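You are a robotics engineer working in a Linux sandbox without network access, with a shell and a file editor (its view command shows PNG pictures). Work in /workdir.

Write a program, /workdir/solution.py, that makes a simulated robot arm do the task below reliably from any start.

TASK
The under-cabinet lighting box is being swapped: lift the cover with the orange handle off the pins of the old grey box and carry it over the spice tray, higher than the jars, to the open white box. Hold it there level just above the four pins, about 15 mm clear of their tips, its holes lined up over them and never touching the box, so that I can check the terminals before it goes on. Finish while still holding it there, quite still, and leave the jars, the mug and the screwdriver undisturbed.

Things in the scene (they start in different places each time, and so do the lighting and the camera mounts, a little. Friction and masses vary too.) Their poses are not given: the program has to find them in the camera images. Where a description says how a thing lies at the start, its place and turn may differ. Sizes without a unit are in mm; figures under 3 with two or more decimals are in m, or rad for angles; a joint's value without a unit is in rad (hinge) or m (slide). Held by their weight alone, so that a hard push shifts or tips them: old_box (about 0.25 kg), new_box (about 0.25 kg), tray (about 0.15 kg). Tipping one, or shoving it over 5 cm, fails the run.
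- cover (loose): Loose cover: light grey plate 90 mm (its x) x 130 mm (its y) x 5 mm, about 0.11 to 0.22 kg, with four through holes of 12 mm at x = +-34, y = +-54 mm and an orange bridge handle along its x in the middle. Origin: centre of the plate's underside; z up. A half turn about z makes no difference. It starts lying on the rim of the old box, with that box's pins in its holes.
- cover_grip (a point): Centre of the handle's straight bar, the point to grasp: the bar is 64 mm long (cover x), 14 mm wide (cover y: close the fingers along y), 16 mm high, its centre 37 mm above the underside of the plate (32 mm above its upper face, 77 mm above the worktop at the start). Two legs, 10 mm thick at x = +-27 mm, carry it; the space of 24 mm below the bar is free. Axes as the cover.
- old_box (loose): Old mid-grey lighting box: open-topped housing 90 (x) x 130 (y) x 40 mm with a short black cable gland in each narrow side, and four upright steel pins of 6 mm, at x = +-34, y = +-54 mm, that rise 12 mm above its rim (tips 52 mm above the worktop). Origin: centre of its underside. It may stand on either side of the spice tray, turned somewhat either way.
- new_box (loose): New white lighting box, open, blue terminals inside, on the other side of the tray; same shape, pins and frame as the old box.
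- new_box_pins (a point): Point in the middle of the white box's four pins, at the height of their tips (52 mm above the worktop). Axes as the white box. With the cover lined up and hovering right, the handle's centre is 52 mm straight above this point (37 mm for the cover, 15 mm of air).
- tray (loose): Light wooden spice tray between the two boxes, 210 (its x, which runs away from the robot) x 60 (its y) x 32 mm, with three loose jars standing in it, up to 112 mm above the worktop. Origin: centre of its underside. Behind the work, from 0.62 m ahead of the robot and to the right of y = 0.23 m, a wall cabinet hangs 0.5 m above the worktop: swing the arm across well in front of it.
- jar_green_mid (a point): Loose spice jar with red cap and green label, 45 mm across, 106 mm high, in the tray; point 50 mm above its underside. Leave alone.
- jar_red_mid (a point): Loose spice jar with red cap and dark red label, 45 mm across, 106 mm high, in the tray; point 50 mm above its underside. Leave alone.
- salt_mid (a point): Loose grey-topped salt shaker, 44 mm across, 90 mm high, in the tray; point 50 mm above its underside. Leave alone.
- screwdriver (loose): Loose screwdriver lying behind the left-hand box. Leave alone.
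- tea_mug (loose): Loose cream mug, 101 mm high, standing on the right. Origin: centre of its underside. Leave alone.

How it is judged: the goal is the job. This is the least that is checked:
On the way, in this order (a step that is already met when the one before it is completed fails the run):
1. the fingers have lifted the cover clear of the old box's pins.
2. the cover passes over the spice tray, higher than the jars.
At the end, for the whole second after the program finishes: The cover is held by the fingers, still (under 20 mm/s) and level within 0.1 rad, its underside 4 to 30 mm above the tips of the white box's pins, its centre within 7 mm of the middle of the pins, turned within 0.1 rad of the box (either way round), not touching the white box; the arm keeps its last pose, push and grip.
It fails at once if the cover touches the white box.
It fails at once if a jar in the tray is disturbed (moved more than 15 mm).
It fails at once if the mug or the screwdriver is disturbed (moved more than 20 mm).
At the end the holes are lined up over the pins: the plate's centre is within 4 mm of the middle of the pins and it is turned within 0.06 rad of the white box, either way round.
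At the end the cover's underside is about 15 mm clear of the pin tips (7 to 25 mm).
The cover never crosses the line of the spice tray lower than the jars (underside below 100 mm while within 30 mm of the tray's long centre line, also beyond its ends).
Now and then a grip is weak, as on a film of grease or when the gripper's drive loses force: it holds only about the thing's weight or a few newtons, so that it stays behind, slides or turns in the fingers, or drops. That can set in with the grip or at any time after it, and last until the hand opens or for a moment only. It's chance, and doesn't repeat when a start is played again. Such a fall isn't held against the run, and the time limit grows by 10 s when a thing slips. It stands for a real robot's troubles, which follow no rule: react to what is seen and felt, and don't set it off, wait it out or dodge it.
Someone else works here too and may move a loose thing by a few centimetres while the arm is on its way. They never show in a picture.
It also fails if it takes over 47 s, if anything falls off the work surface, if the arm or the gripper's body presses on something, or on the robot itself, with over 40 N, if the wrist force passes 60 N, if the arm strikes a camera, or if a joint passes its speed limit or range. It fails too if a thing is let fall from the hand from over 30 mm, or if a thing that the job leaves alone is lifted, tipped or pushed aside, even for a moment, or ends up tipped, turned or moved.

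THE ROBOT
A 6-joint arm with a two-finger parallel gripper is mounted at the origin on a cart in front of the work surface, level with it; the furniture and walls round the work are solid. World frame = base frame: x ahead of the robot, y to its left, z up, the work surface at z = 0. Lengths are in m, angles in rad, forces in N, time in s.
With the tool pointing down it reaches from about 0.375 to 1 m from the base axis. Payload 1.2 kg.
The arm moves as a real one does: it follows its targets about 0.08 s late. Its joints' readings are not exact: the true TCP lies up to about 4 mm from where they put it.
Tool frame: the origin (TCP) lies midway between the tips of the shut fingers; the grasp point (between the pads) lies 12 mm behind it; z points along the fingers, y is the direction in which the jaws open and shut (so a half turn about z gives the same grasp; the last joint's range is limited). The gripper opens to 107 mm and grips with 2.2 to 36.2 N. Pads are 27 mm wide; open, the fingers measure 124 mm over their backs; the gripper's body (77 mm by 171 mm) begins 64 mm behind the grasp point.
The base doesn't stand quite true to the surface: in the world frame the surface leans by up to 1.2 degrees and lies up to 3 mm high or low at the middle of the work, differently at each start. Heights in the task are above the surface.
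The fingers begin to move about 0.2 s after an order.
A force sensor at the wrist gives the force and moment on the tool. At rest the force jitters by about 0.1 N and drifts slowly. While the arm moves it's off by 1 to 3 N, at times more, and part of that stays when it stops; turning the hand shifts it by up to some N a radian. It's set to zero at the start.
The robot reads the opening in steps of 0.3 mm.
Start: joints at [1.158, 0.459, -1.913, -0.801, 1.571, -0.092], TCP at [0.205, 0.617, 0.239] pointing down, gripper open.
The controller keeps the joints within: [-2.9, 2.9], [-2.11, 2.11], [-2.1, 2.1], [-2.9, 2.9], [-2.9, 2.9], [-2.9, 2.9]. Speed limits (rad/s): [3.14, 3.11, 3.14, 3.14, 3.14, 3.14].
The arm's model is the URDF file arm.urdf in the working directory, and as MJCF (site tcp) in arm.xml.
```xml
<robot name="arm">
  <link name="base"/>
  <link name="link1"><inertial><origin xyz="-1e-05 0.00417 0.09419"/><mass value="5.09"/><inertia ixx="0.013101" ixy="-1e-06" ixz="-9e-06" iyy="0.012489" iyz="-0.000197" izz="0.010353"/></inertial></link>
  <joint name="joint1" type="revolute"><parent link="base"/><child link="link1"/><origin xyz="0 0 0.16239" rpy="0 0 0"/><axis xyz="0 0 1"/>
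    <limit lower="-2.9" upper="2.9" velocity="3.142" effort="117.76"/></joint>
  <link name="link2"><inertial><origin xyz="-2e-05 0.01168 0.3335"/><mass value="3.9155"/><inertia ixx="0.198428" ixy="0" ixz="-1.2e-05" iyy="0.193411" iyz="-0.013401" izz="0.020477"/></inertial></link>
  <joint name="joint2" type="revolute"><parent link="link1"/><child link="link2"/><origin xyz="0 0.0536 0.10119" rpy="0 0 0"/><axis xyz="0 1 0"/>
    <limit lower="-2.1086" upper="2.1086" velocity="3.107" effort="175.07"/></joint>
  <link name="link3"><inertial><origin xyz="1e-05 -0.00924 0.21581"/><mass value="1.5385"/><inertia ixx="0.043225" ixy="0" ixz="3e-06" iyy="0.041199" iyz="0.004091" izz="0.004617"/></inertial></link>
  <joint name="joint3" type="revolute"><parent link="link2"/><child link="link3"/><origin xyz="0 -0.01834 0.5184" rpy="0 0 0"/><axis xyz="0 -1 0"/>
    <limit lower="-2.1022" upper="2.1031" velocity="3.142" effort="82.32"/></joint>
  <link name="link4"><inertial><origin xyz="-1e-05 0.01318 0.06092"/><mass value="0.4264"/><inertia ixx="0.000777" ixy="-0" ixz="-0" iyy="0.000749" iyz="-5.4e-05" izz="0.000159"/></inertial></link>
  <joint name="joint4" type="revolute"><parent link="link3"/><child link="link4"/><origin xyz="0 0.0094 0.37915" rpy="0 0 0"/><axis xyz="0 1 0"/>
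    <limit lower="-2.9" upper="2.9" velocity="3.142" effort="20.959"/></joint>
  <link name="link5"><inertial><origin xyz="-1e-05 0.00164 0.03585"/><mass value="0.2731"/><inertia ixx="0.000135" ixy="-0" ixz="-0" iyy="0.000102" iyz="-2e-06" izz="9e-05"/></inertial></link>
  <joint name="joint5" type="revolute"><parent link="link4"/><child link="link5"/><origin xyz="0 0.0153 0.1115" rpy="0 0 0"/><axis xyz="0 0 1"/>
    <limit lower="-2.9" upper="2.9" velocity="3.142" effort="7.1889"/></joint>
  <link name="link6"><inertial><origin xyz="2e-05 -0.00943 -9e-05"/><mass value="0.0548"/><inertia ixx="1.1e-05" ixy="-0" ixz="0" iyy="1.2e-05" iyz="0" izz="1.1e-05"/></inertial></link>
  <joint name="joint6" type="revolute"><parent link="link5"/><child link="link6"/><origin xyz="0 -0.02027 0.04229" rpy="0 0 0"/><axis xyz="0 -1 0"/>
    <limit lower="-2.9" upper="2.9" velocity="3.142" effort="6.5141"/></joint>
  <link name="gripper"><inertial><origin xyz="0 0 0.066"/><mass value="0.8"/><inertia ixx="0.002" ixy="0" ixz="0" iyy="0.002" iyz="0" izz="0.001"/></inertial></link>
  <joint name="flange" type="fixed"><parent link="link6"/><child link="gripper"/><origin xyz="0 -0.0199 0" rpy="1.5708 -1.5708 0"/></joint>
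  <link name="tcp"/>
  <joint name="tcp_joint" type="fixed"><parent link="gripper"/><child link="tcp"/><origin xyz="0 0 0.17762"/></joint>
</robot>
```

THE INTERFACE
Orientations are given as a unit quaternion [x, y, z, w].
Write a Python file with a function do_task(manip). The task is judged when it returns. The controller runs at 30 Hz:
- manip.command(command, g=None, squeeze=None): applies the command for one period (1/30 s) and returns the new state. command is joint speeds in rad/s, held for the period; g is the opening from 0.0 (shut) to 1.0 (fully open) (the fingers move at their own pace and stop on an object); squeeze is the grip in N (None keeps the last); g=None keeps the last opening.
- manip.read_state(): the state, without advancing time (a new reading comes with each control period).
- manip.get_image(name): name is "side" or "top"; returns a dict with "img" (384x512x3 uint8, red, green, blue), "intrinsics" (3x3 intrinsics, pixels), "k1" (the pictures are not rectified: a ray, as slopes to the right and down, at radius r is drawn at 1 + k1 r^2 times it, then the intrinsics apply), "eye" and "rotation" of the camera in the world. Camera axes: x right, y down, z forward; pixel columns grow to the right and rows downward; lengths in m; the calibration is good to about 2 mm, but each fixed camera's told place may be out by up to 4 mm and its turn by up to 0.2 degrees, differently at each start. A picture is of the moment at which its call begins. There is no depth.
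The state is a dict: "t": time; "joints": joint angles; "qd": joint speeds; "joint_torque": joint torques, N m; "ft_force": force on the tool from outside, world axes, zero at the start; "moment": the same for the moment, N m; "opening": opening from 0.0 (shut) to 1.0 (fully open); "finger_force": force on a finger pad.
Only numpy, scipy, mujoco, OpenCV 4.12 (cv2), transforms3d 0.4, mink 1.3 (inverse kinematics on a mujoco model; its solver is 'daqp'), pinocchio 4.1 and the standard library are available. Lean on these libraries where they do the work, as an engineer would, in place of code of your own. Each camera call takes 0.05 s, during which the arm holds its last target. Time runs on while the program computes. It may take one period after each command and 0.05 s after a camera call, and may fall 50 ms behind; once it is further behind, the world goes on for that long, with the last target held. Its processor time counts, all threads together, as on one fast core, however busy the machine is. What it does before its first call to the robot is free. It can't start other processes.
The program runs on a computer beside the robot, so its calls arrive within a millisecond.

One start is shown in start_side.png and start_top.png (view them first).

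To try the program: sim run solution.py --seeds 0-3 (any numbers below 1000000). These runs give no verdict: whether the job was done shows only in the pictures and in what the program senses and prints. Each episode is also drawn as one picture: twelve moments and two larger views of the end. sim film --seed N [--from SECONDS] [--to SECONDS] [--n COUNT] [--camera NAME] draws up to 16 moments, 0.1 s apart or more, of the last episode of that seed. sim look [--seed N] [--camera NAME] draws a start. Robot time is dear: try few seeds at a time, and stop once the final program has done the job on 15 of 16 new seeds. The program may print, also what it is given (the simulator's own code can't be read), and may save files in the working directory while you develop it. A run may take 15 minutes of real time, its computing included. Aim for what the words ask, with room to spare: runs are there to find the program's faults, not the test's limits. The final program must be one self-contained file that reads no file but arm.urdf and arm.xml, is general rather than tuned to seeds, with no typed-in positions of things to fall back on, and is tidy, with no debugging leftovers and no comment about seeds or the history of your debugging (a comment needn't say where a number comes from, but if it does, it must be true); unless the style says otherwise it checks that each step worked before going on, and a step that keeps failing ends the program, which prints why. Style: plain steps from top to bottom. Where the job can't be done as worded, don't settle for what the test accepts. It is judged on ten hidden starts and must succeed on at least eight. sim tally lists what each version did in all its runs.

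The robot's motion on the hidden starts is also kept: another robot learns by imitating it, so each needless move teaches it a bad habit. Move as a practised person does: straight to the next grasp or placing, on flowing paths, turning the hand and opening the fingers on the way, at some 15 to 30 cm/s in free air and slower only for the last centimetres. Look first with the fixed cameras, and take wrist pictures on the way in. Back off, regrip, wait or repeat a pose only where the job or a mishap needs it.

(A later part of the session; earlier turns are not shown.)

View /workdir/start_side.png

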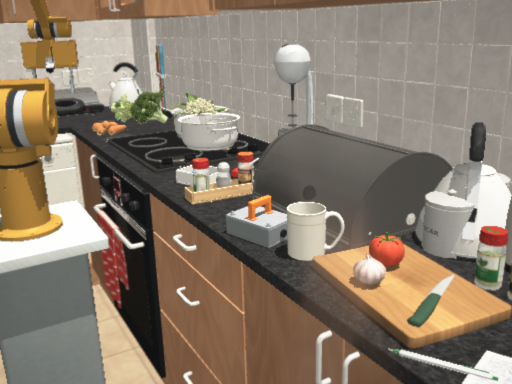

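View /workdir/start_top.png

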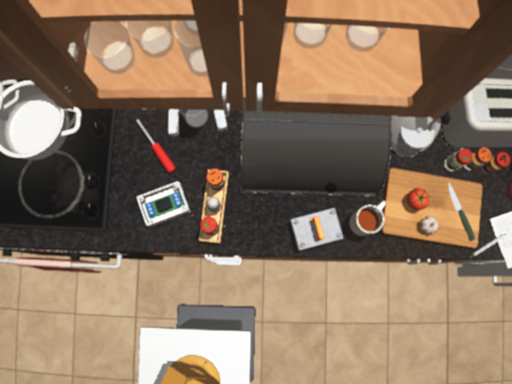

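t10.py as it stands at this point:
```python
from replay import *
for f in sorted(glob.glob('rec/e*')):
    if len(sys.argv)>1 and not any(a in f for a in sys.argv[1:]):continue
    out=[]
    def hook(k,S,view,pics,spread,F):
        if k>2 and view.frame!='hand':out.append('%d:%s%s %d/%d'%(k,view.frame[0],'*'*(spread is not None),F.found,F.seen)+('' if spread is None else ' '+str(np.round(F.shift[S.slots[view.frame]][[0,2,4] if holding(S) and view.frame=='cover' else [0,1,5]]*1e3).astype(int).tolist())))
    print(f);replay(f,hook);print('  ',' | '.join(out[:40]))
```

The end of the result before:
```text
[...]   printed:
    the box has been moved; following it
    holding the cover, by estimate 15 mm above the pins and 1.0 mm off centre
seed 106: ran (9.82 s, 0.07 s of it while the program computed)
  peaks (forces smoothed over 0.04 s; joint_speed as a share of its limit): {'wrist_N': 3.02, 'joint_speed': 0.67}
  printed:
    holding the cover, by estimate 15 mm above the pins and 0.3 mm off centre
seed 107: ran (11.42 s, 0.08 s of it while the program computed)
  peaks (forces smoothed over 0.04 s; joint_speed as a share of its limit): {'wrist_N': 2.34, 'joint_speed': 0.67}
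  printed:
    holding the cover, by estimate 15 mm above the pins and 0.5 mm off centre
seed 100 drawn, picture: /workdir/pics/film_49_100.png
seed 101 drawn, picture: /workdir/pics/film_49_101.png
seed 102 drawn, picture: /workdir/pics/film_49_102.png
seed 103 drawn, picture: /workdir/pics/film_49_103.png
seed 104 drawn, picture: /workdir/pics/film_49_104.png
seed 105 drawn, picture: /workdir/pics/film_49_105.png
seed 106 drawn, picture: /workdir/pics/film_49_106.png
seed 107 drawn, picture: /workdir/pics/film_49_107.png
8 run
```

```bash
cd /workdir; sim run solution.py --seeds 108-115
```

```text
seed 108: ran (11.48 s, 0.08 s of it while the program computed)
  peaks (forces smoothed over 0.04 s; joint_speed as a share of its limit): {'wrist_N': 2.42, 'joint_speed': 0.67}; upsets: ['new_box was moved 27 mm at 2.5 s']
  printed:
    the box has been moved; following it
    holding the cover, by estimate 15 mm above the pins and 0.3 mm off centre
seed 109: ran (10.05 s, 0.07 s of it while the program computed)
  peaks (forces smoothed over 0.04 s; joint_speed as a share of its limit): {'wrist_N': 3.0, 'joint_speed': 0.67}
  printed:
    holding the cover, by estimate 15 mm above the pins and 0.5 mm off centre
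seed 110: ran (9.92 s, 0.07 s of it while the program computed)
  peaks (forces smoothed over 0.04 s; joint_speed as a share of its limit): {'wrist_N': 2.24, 'joint_speed': 0.67}
  printed:
    holding the cover, by estimate 15 mm above the pins and 0.1 mm off centre
seed 111: ran (9.17 s, 0.06 s of it while the program computed)
  peaks (forces smoothed over 0.04 s; joint_speed as a share of its limit): {'wrist_N': 2.81, 'joint_speed': 0.67}
  printed:
    holding the cover, by estimate 15 mm above the pins and 0.3 mm off centre
seed 112: ran (18.53 s, 0.07 s of it while the program computed)
  peaks (forces smoothed over 0.04 s; joint_speed as a share of its limit): {'wrist_N': 2.61, 'joint_speed': 0.67}
  printed:
    the grip went weak; trying again
    the white box is not where it was
    holding the cover, by estimate 15 mm above the pins and 0.4 mm off centre
seed 113: ran (11.77 s, 0.07 s of it while the program computed)
  peaks (forces smoothed over 0.04 s; joint_speed as a share of its limit): {'wrist_N': 3.16, 'joint_speed': 0.67}
  printed:
    holding the cover, by estimate 15 mm above the pins and 0.6 mm off centre
seed 114: ran (9.71 s, 0.06 s of it while the program computed)
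  peaks (forces smoothed over 0.04 s; joint_speed as a share of its limit): {'wrist_N': 3.13, 'joint_speed': 0.67}
  printed:
    holding the cover, by estimate 15 mm above the pins and 0.2 mm off centre
seed 115: ran (11.69 s, 0.09 s of it while the program computed)
  peaks (forces smoothed over 0.04 s; joint_speed as a share of its limit): {'wrist_N': 2.96, 'joint_speed': 0.67}
  printed:
    holding the cover, by estimate 15 mm above the pins and 0.3 mm off centre
seed 108 drawn, picture: /workdir/pics/film_57_108.png
seed 109 drawn, picture: /workdir/pics/film_57_109.png
seed 110 drawn, picture: /workdir/pics/film_57_110.png
seed 111 drawn, picture: /workdir/pics/film_57_111.png
seed 112 drawn, picture: /workdir/pics/film_57_112.png
seed 113 drawn, picture: /workdir/pics/film_57_113.png
seed 114 drawn, picture: /workdir/pics/film_57_114.png
seed 115 drawn, picture: /workdir/pics/film_57_115.png
8 run
```

```bash
cd /workdir; python - <<'E'
import cv2,glob,numpy as np
L=[]
for s in range(100,116):
    im=cv2.imread(glob.glob('pics/film_*_%d.png'%s)[0])[675:,600:]
    c=cv2.resize(im[150:300,160:350],None,fx=2.6,fy=2.6,interpolation=cv2.INTER_CUBIC);c=(255*(c/255)**.7).astype(np.uint8);cv2.putText(c,str(s),(5,22),0,.8,(0,255,255),2);L.append(c)
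cv2.imwrite('pics/ends.png',np.vstack([np.hstack(L[i:i+4]) for i in range(0,16,4)]))
E
cat solution.py wrap.py > devrun.py; sim run devrun.py --seeds 112
```

View /workdir/pics/ends.png

View /workdir/pics/film_57_112.png

```text
seed 112: ran (16.32 s, 0.12 s of it while the program computed)
  peaks (forces smoothed over 0.04 s; joint_speed as a share of its limit): {'wrist_N': 2.59, 'joint_speed': 0.67}
  printed:
    the white box is not where it was
    holding the cover, by estimate 14 mm above the pins and 0.5 mm off centre
    id 280374 fly_to_cover@0.2 grasp@3.4 lift@5.6 carry@6.5 line_up@9.4 step_aside@9.7 end 15.0 maxgap 0.15 ffmin 30.0
seed 112 drawn, picture: /workdir/pics/film_58_112.png
1 run
```

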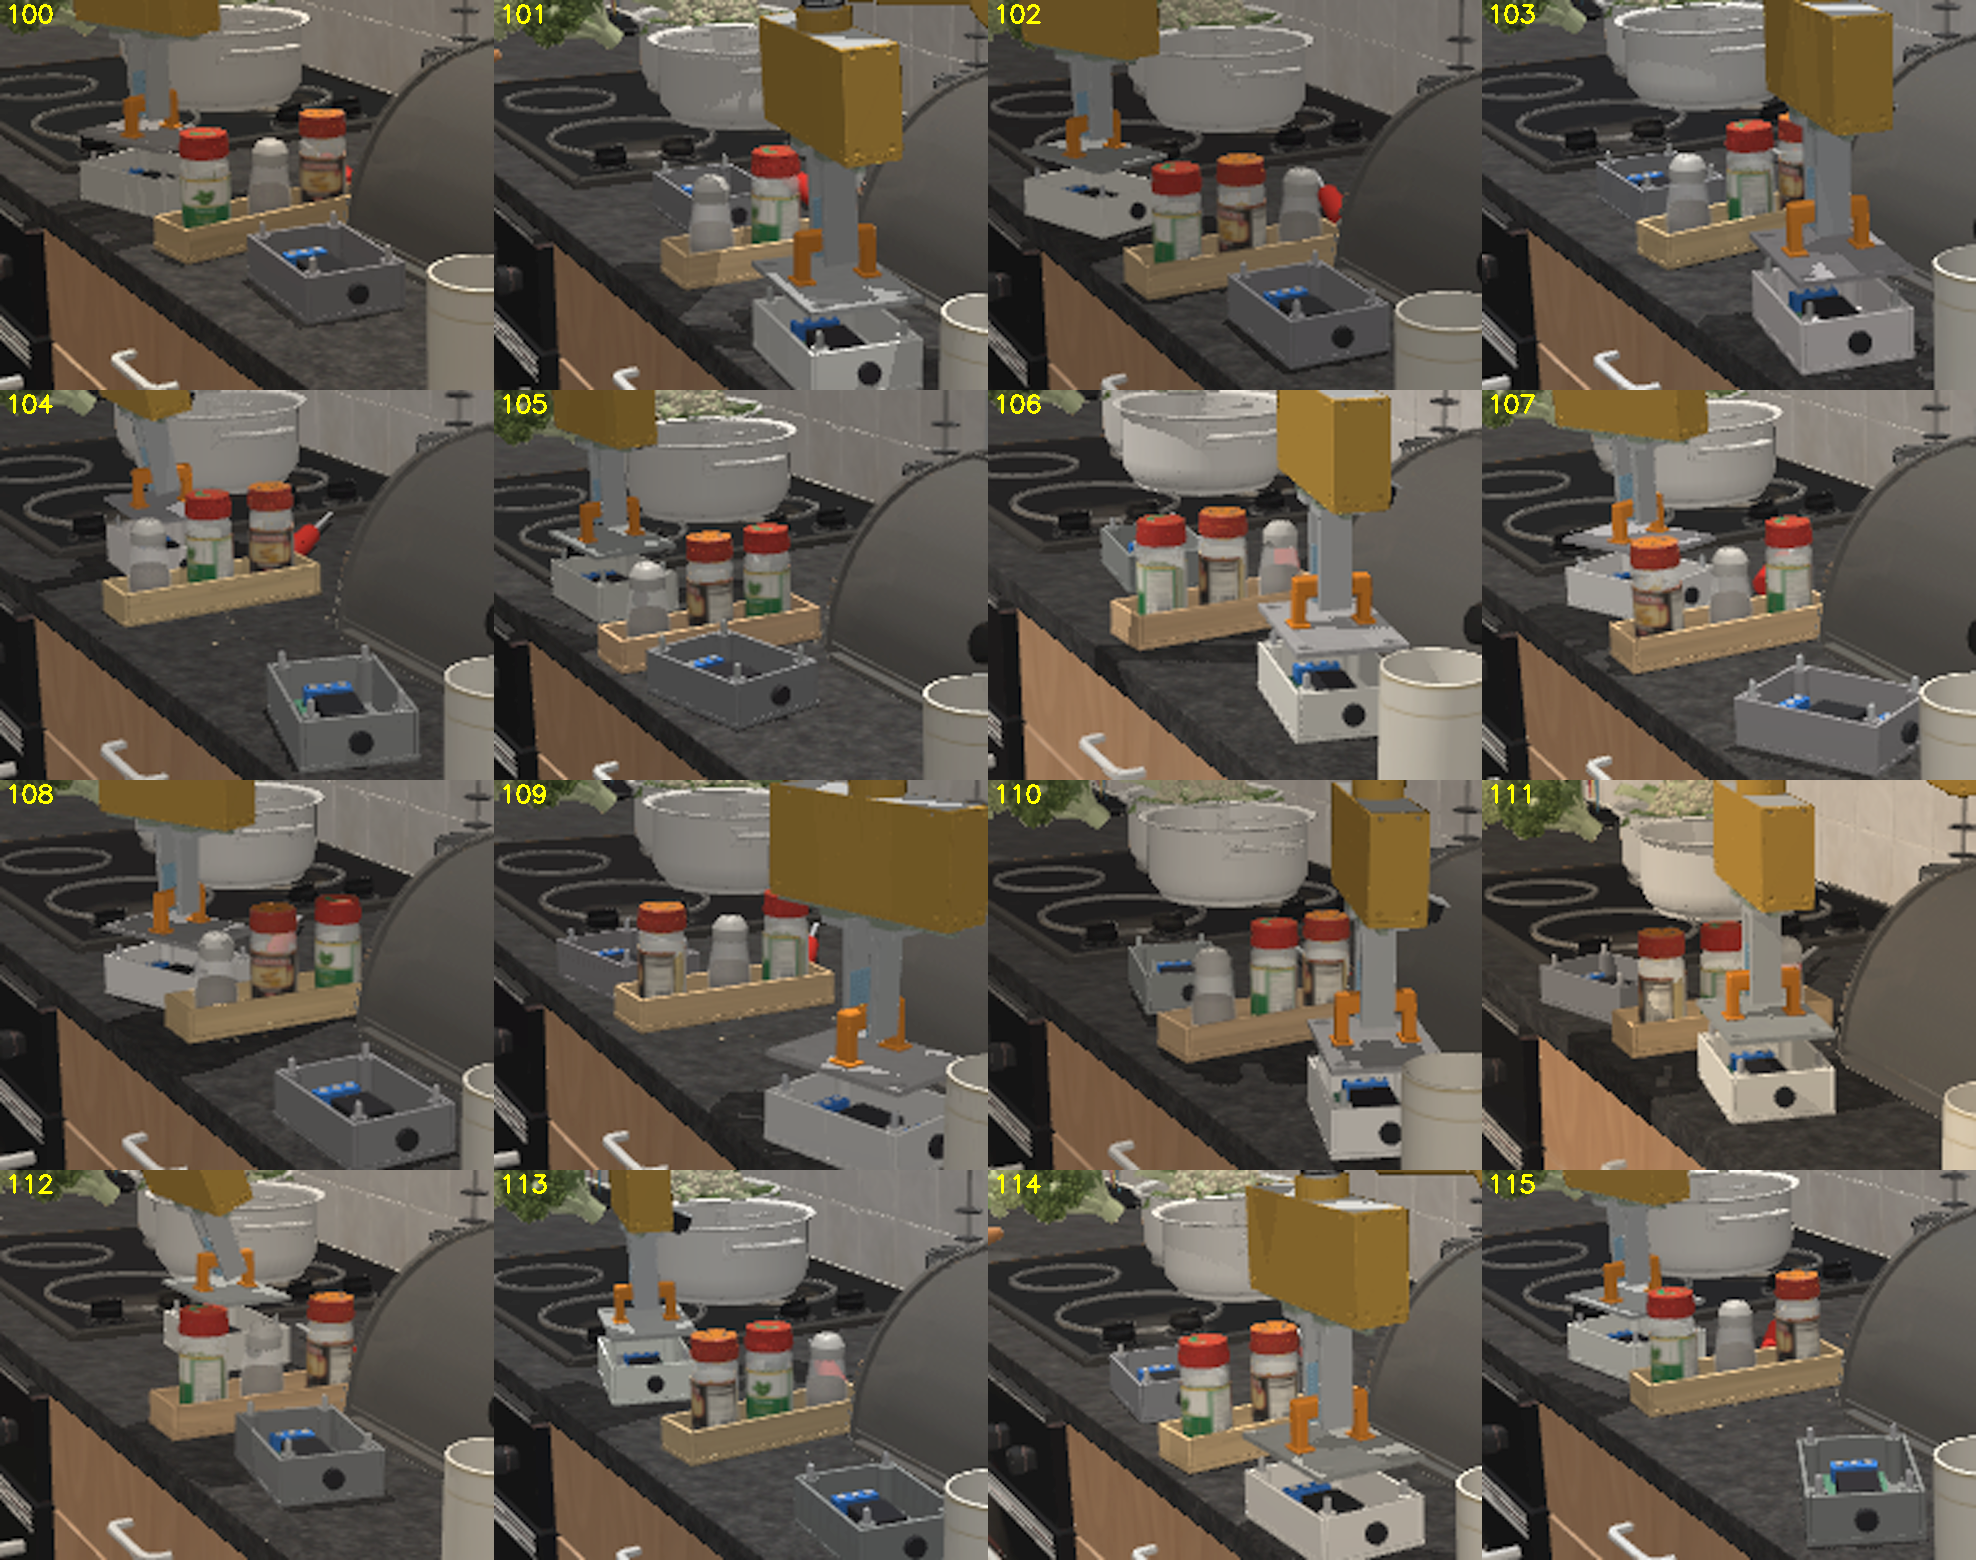

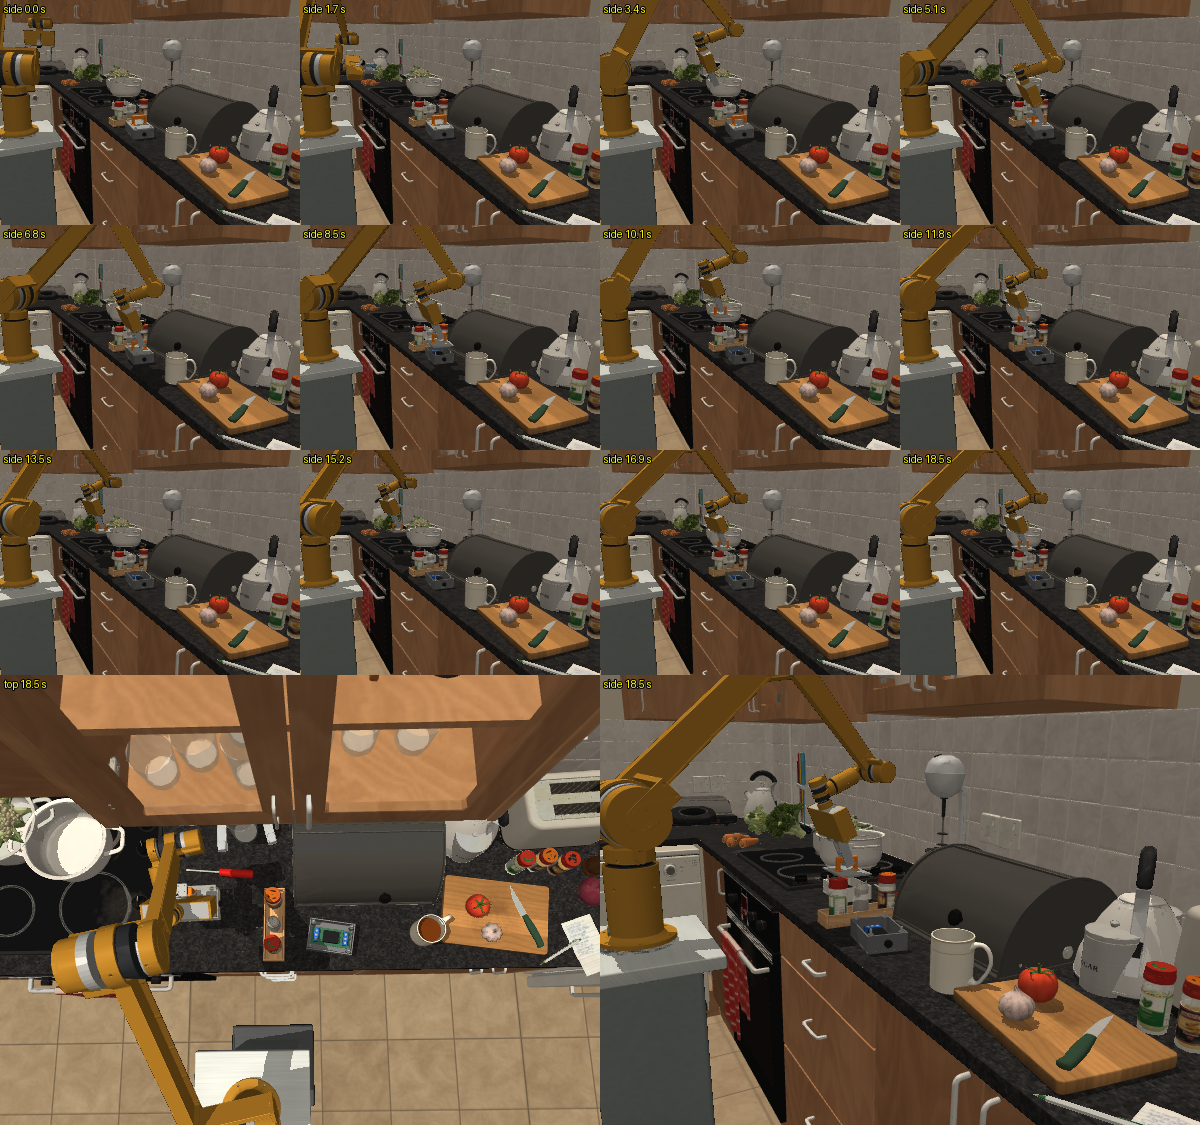

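```bash
cd /workdir; python t10.py 280374; python replay.py 280374:box:10:12 >/dev/null
```

View /workdir/pics/z.png

```text
rec/e280374_223401.pkl
the white box is not where it was
holding the cover, by estimate 14 mm above the pins and 0.5 mm off centre
   3:c 68/74 | 5:c 58/60 | 7:c 30/31 | 7:c* 30/31 [1, -2, -13] | 7:b 70/70 | 8:b 70/70 | 10:c 23/23 | 10:c* 24/24 [0, -2, 10] | 10:b 22/22 | 10:b 21/22 | 10:b* 24/24 [1, 1, -4] | 12:c 22/22 | 12:c* 23/23 [1, -2, -2] | 12:b 12/18 | 12:b 15/35 | 12:b* 15/19 [-1, -3, -20] | 12:b* 14/17 [-2, -3, -17] | 14:b* 70/70 [0, -1, 1] | 16:c 22/22 | 16:c* 23/23 [0, -1, -2]
```

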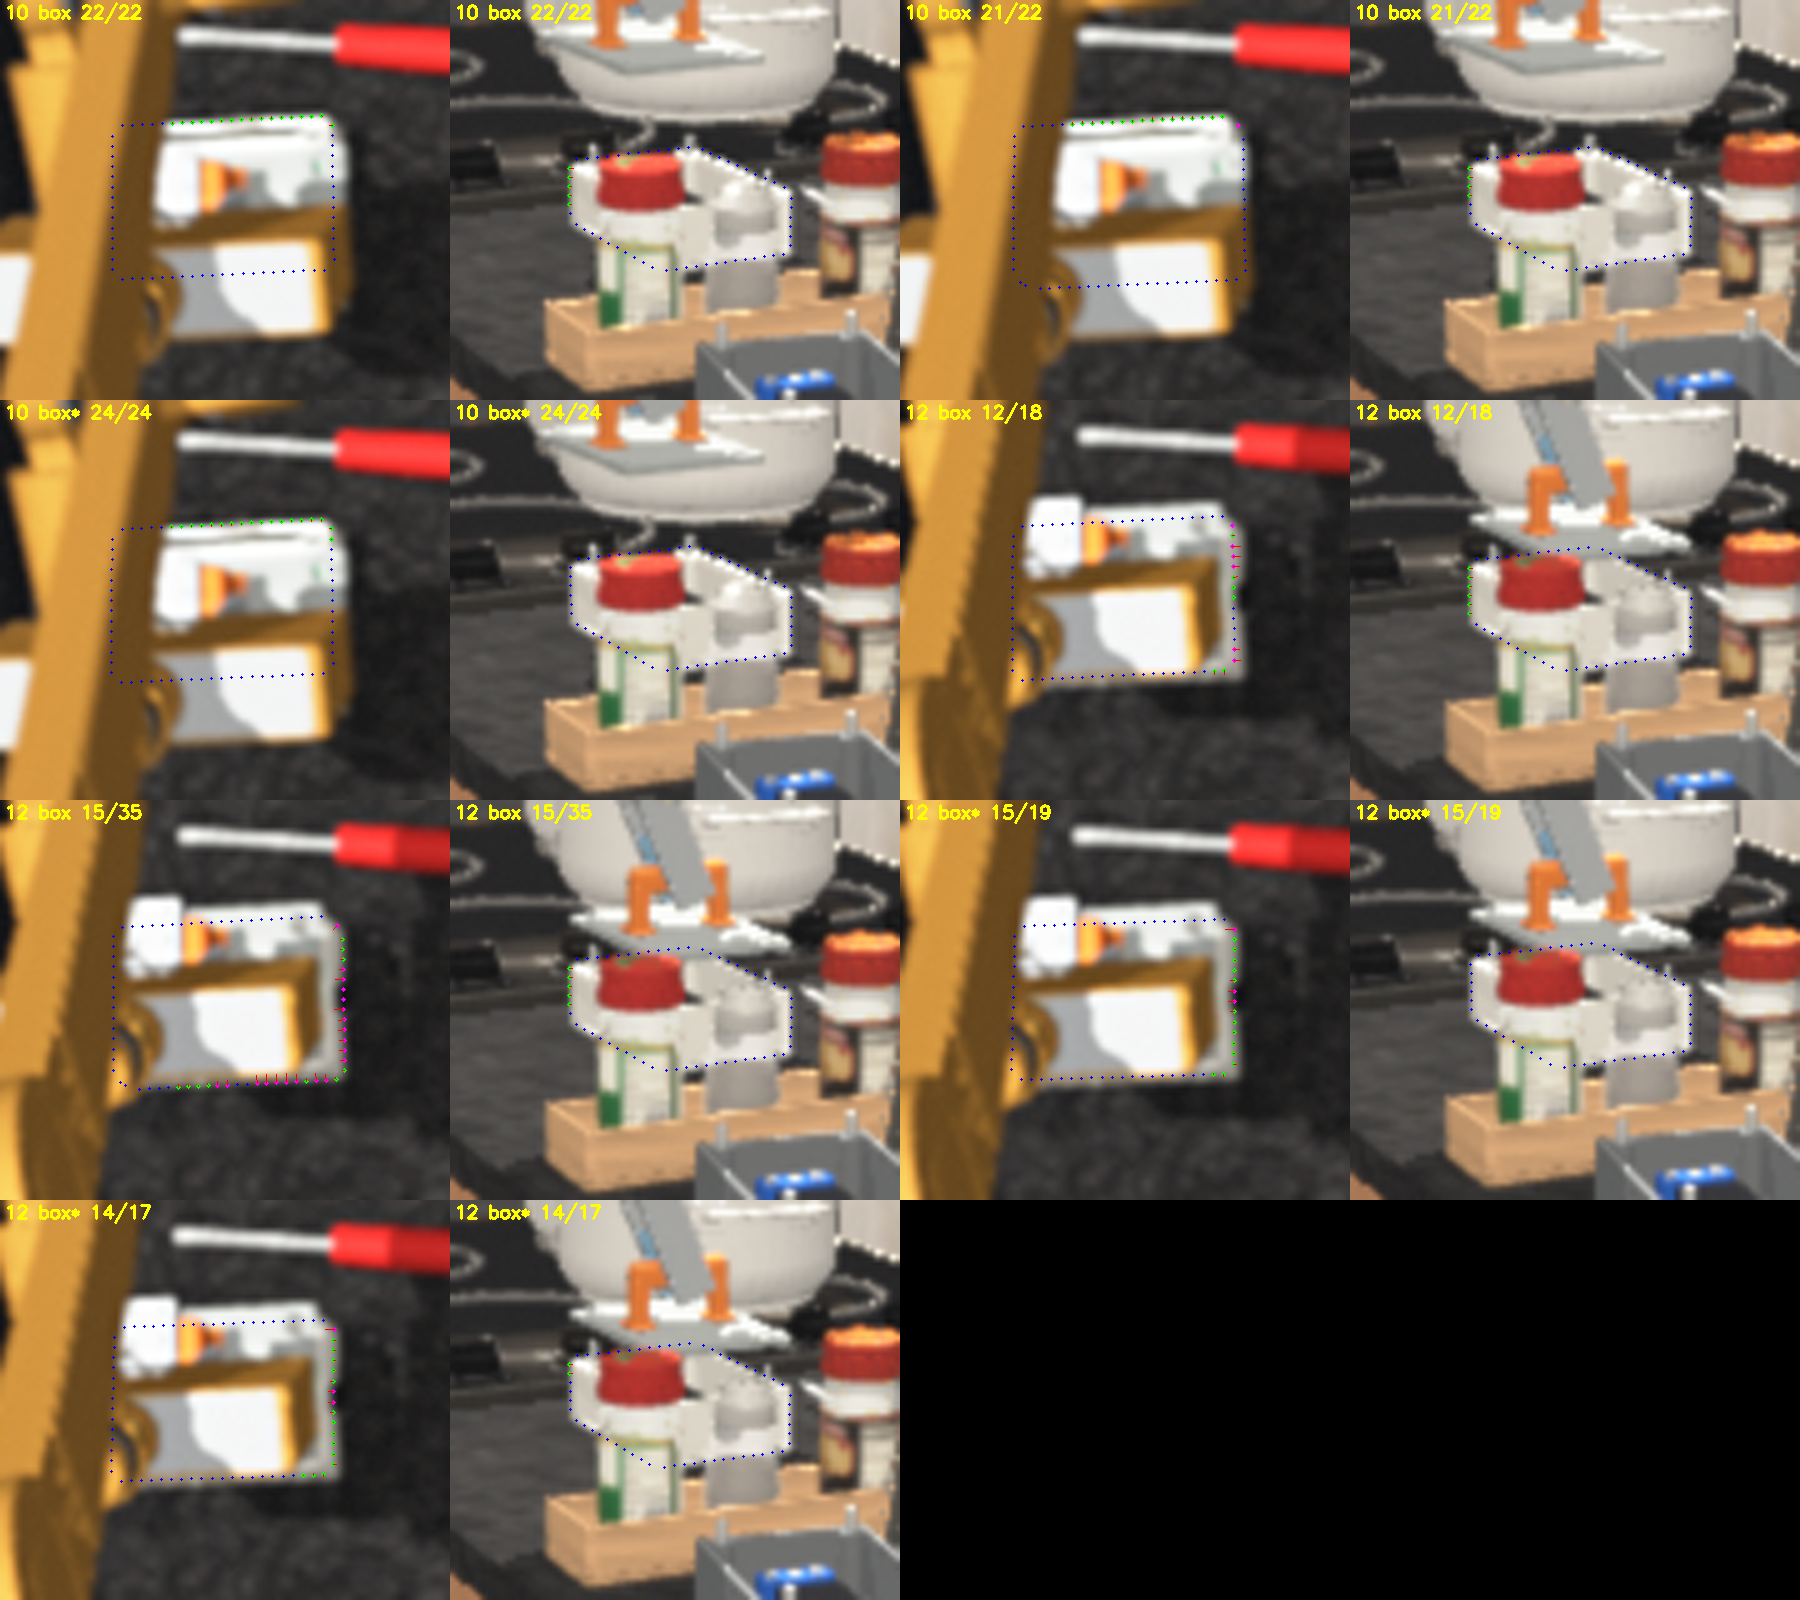

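```bash
cd /workdir; sim tally solution.py; sim tally | tail -30; grep -n -i -E "seed|debug|pickle|open\(" solution.py; wc -l solution.py
```

```text
version 1, grab.py: 4 runs, on seeds 0-3; peak wrist force 0 N, highest fall 0 mm, largest shift of a thing to be left alone 0 mm
version 2, grab.py: 8 runs, on seeds 4-11; peak wrist force 0 N, highest fall 0 mm, largest shift of a thing to be left alone 1 mm
version 3, rough.py: 2 runs, on seeds 0-1; peak wrist force 46 N, highest fall 0 mm, largest shift of a thing to be left alone 0 mm
version 4, rough2.py: 2 runs, on seeds 0-1; peak wrist force 2 N, highest fall 0 mm, largest shift of a thing to be left alone 0 mm
version 5, devrun.py: 4 runs, on seeds 2-5; peak wrist force 24 N, highest fall 0 mm, largest shift of a thing to be left alone 0 mm
version 6, devrun.py: 6 runs, on seeds 6-11; peak wrist force 3 N, highest fall 0 mm, largest shift of a thing to be left alone 0 mm
version 7, devrun.py: 8 runs, on seeds 12-19; peak wrist force 3 N, highest fall 0 mm, largest shift of a thing to be left alone 0 mm
version 8, devrun.py: 4 runs, on seeds 6-7,11,16; peak wrist force 60 N, highest fall 5 mm, largest shift of a thing to be left alone 0 mm
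version 9, devrun.py: 3 runs, on seeds 7,10,14; peak wrist force 24 N, highest fall 3 mm, largest shift of a thing to be left alone 0 mm
version 10, solution.py as it stands: 16 runs, on seeds 100-115; peak wrist force 3 N, highest fall 0 mm, largest shift of a thing to be left alone 0 mm
version 11, devrun.py: 1 runs, on seeds 112; peak wrist force 3 N, highest fall 0 mm, largest shift of a thing to be left alone 0 mm
version 1, grab.py: 4 runs, on seeds 0-3; peak wrist force 0 N, highest fall 0 mm, largest shift of a thing to be left alone 0 mm
version 2, grab.py: 8 runs, on seeds 4-11; peak wrist force 0 N, highest fall 0 mm, largest shift of a thing to be left alone 1 mm
version 3, rough.py: 2 runs, on seeds 0-1; peak wrist force 46 N, highest fall 0 mm, largest shift of a thing to be left alone 0 mm
version 4, rough2.py: 2 runs, on seeds 0-1; peak wrist force 2 N, highest fall 0 mm, largest shift of a thing to be left alone 0 mm
version 5, devrun.py: 4 runs, on seeds 2-5; peak wrist force 24 N, highest fall 0 mm, largest shift of a thing to be left alone 0 mm
version 6, devrun.py: 6 runs, on seeds 6-11; peak wrist force 3 N, highest fall 0 mm, largest shift of a thing to be left alone 0 mm
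version 7, devrun.py: 8 runs, on seeds 12-19; peak wrist force 3 N, highest fall 0 mm, largest shift of a thing to be left alone 0 mm
version 8, devrun.py: 4 runs, on seeds 6-7,11,16; peak wrist force 60 N, highest fall 5 mm, largest shift of a thing to be left alone 0 mm
version 9, devrun.py: 3 runs, on seeds 7,10,14; peak wrist force 24 N, highest fall 3 mm, largest shift of a thing to be left alone 0 mm
version 10, solution.py as it stands: 16 runs, on seeds 100-115; peak wrist force 3 N, highest fall 0 mm, largest shift of a thing to be left alone 0 mm
version 11, devrun.py: 1 runs, on seeds 112; peak wrist force 3 N, highest fall 0 mm, largest shift of a thing to be left alone 0 mm
968 solution.py
```

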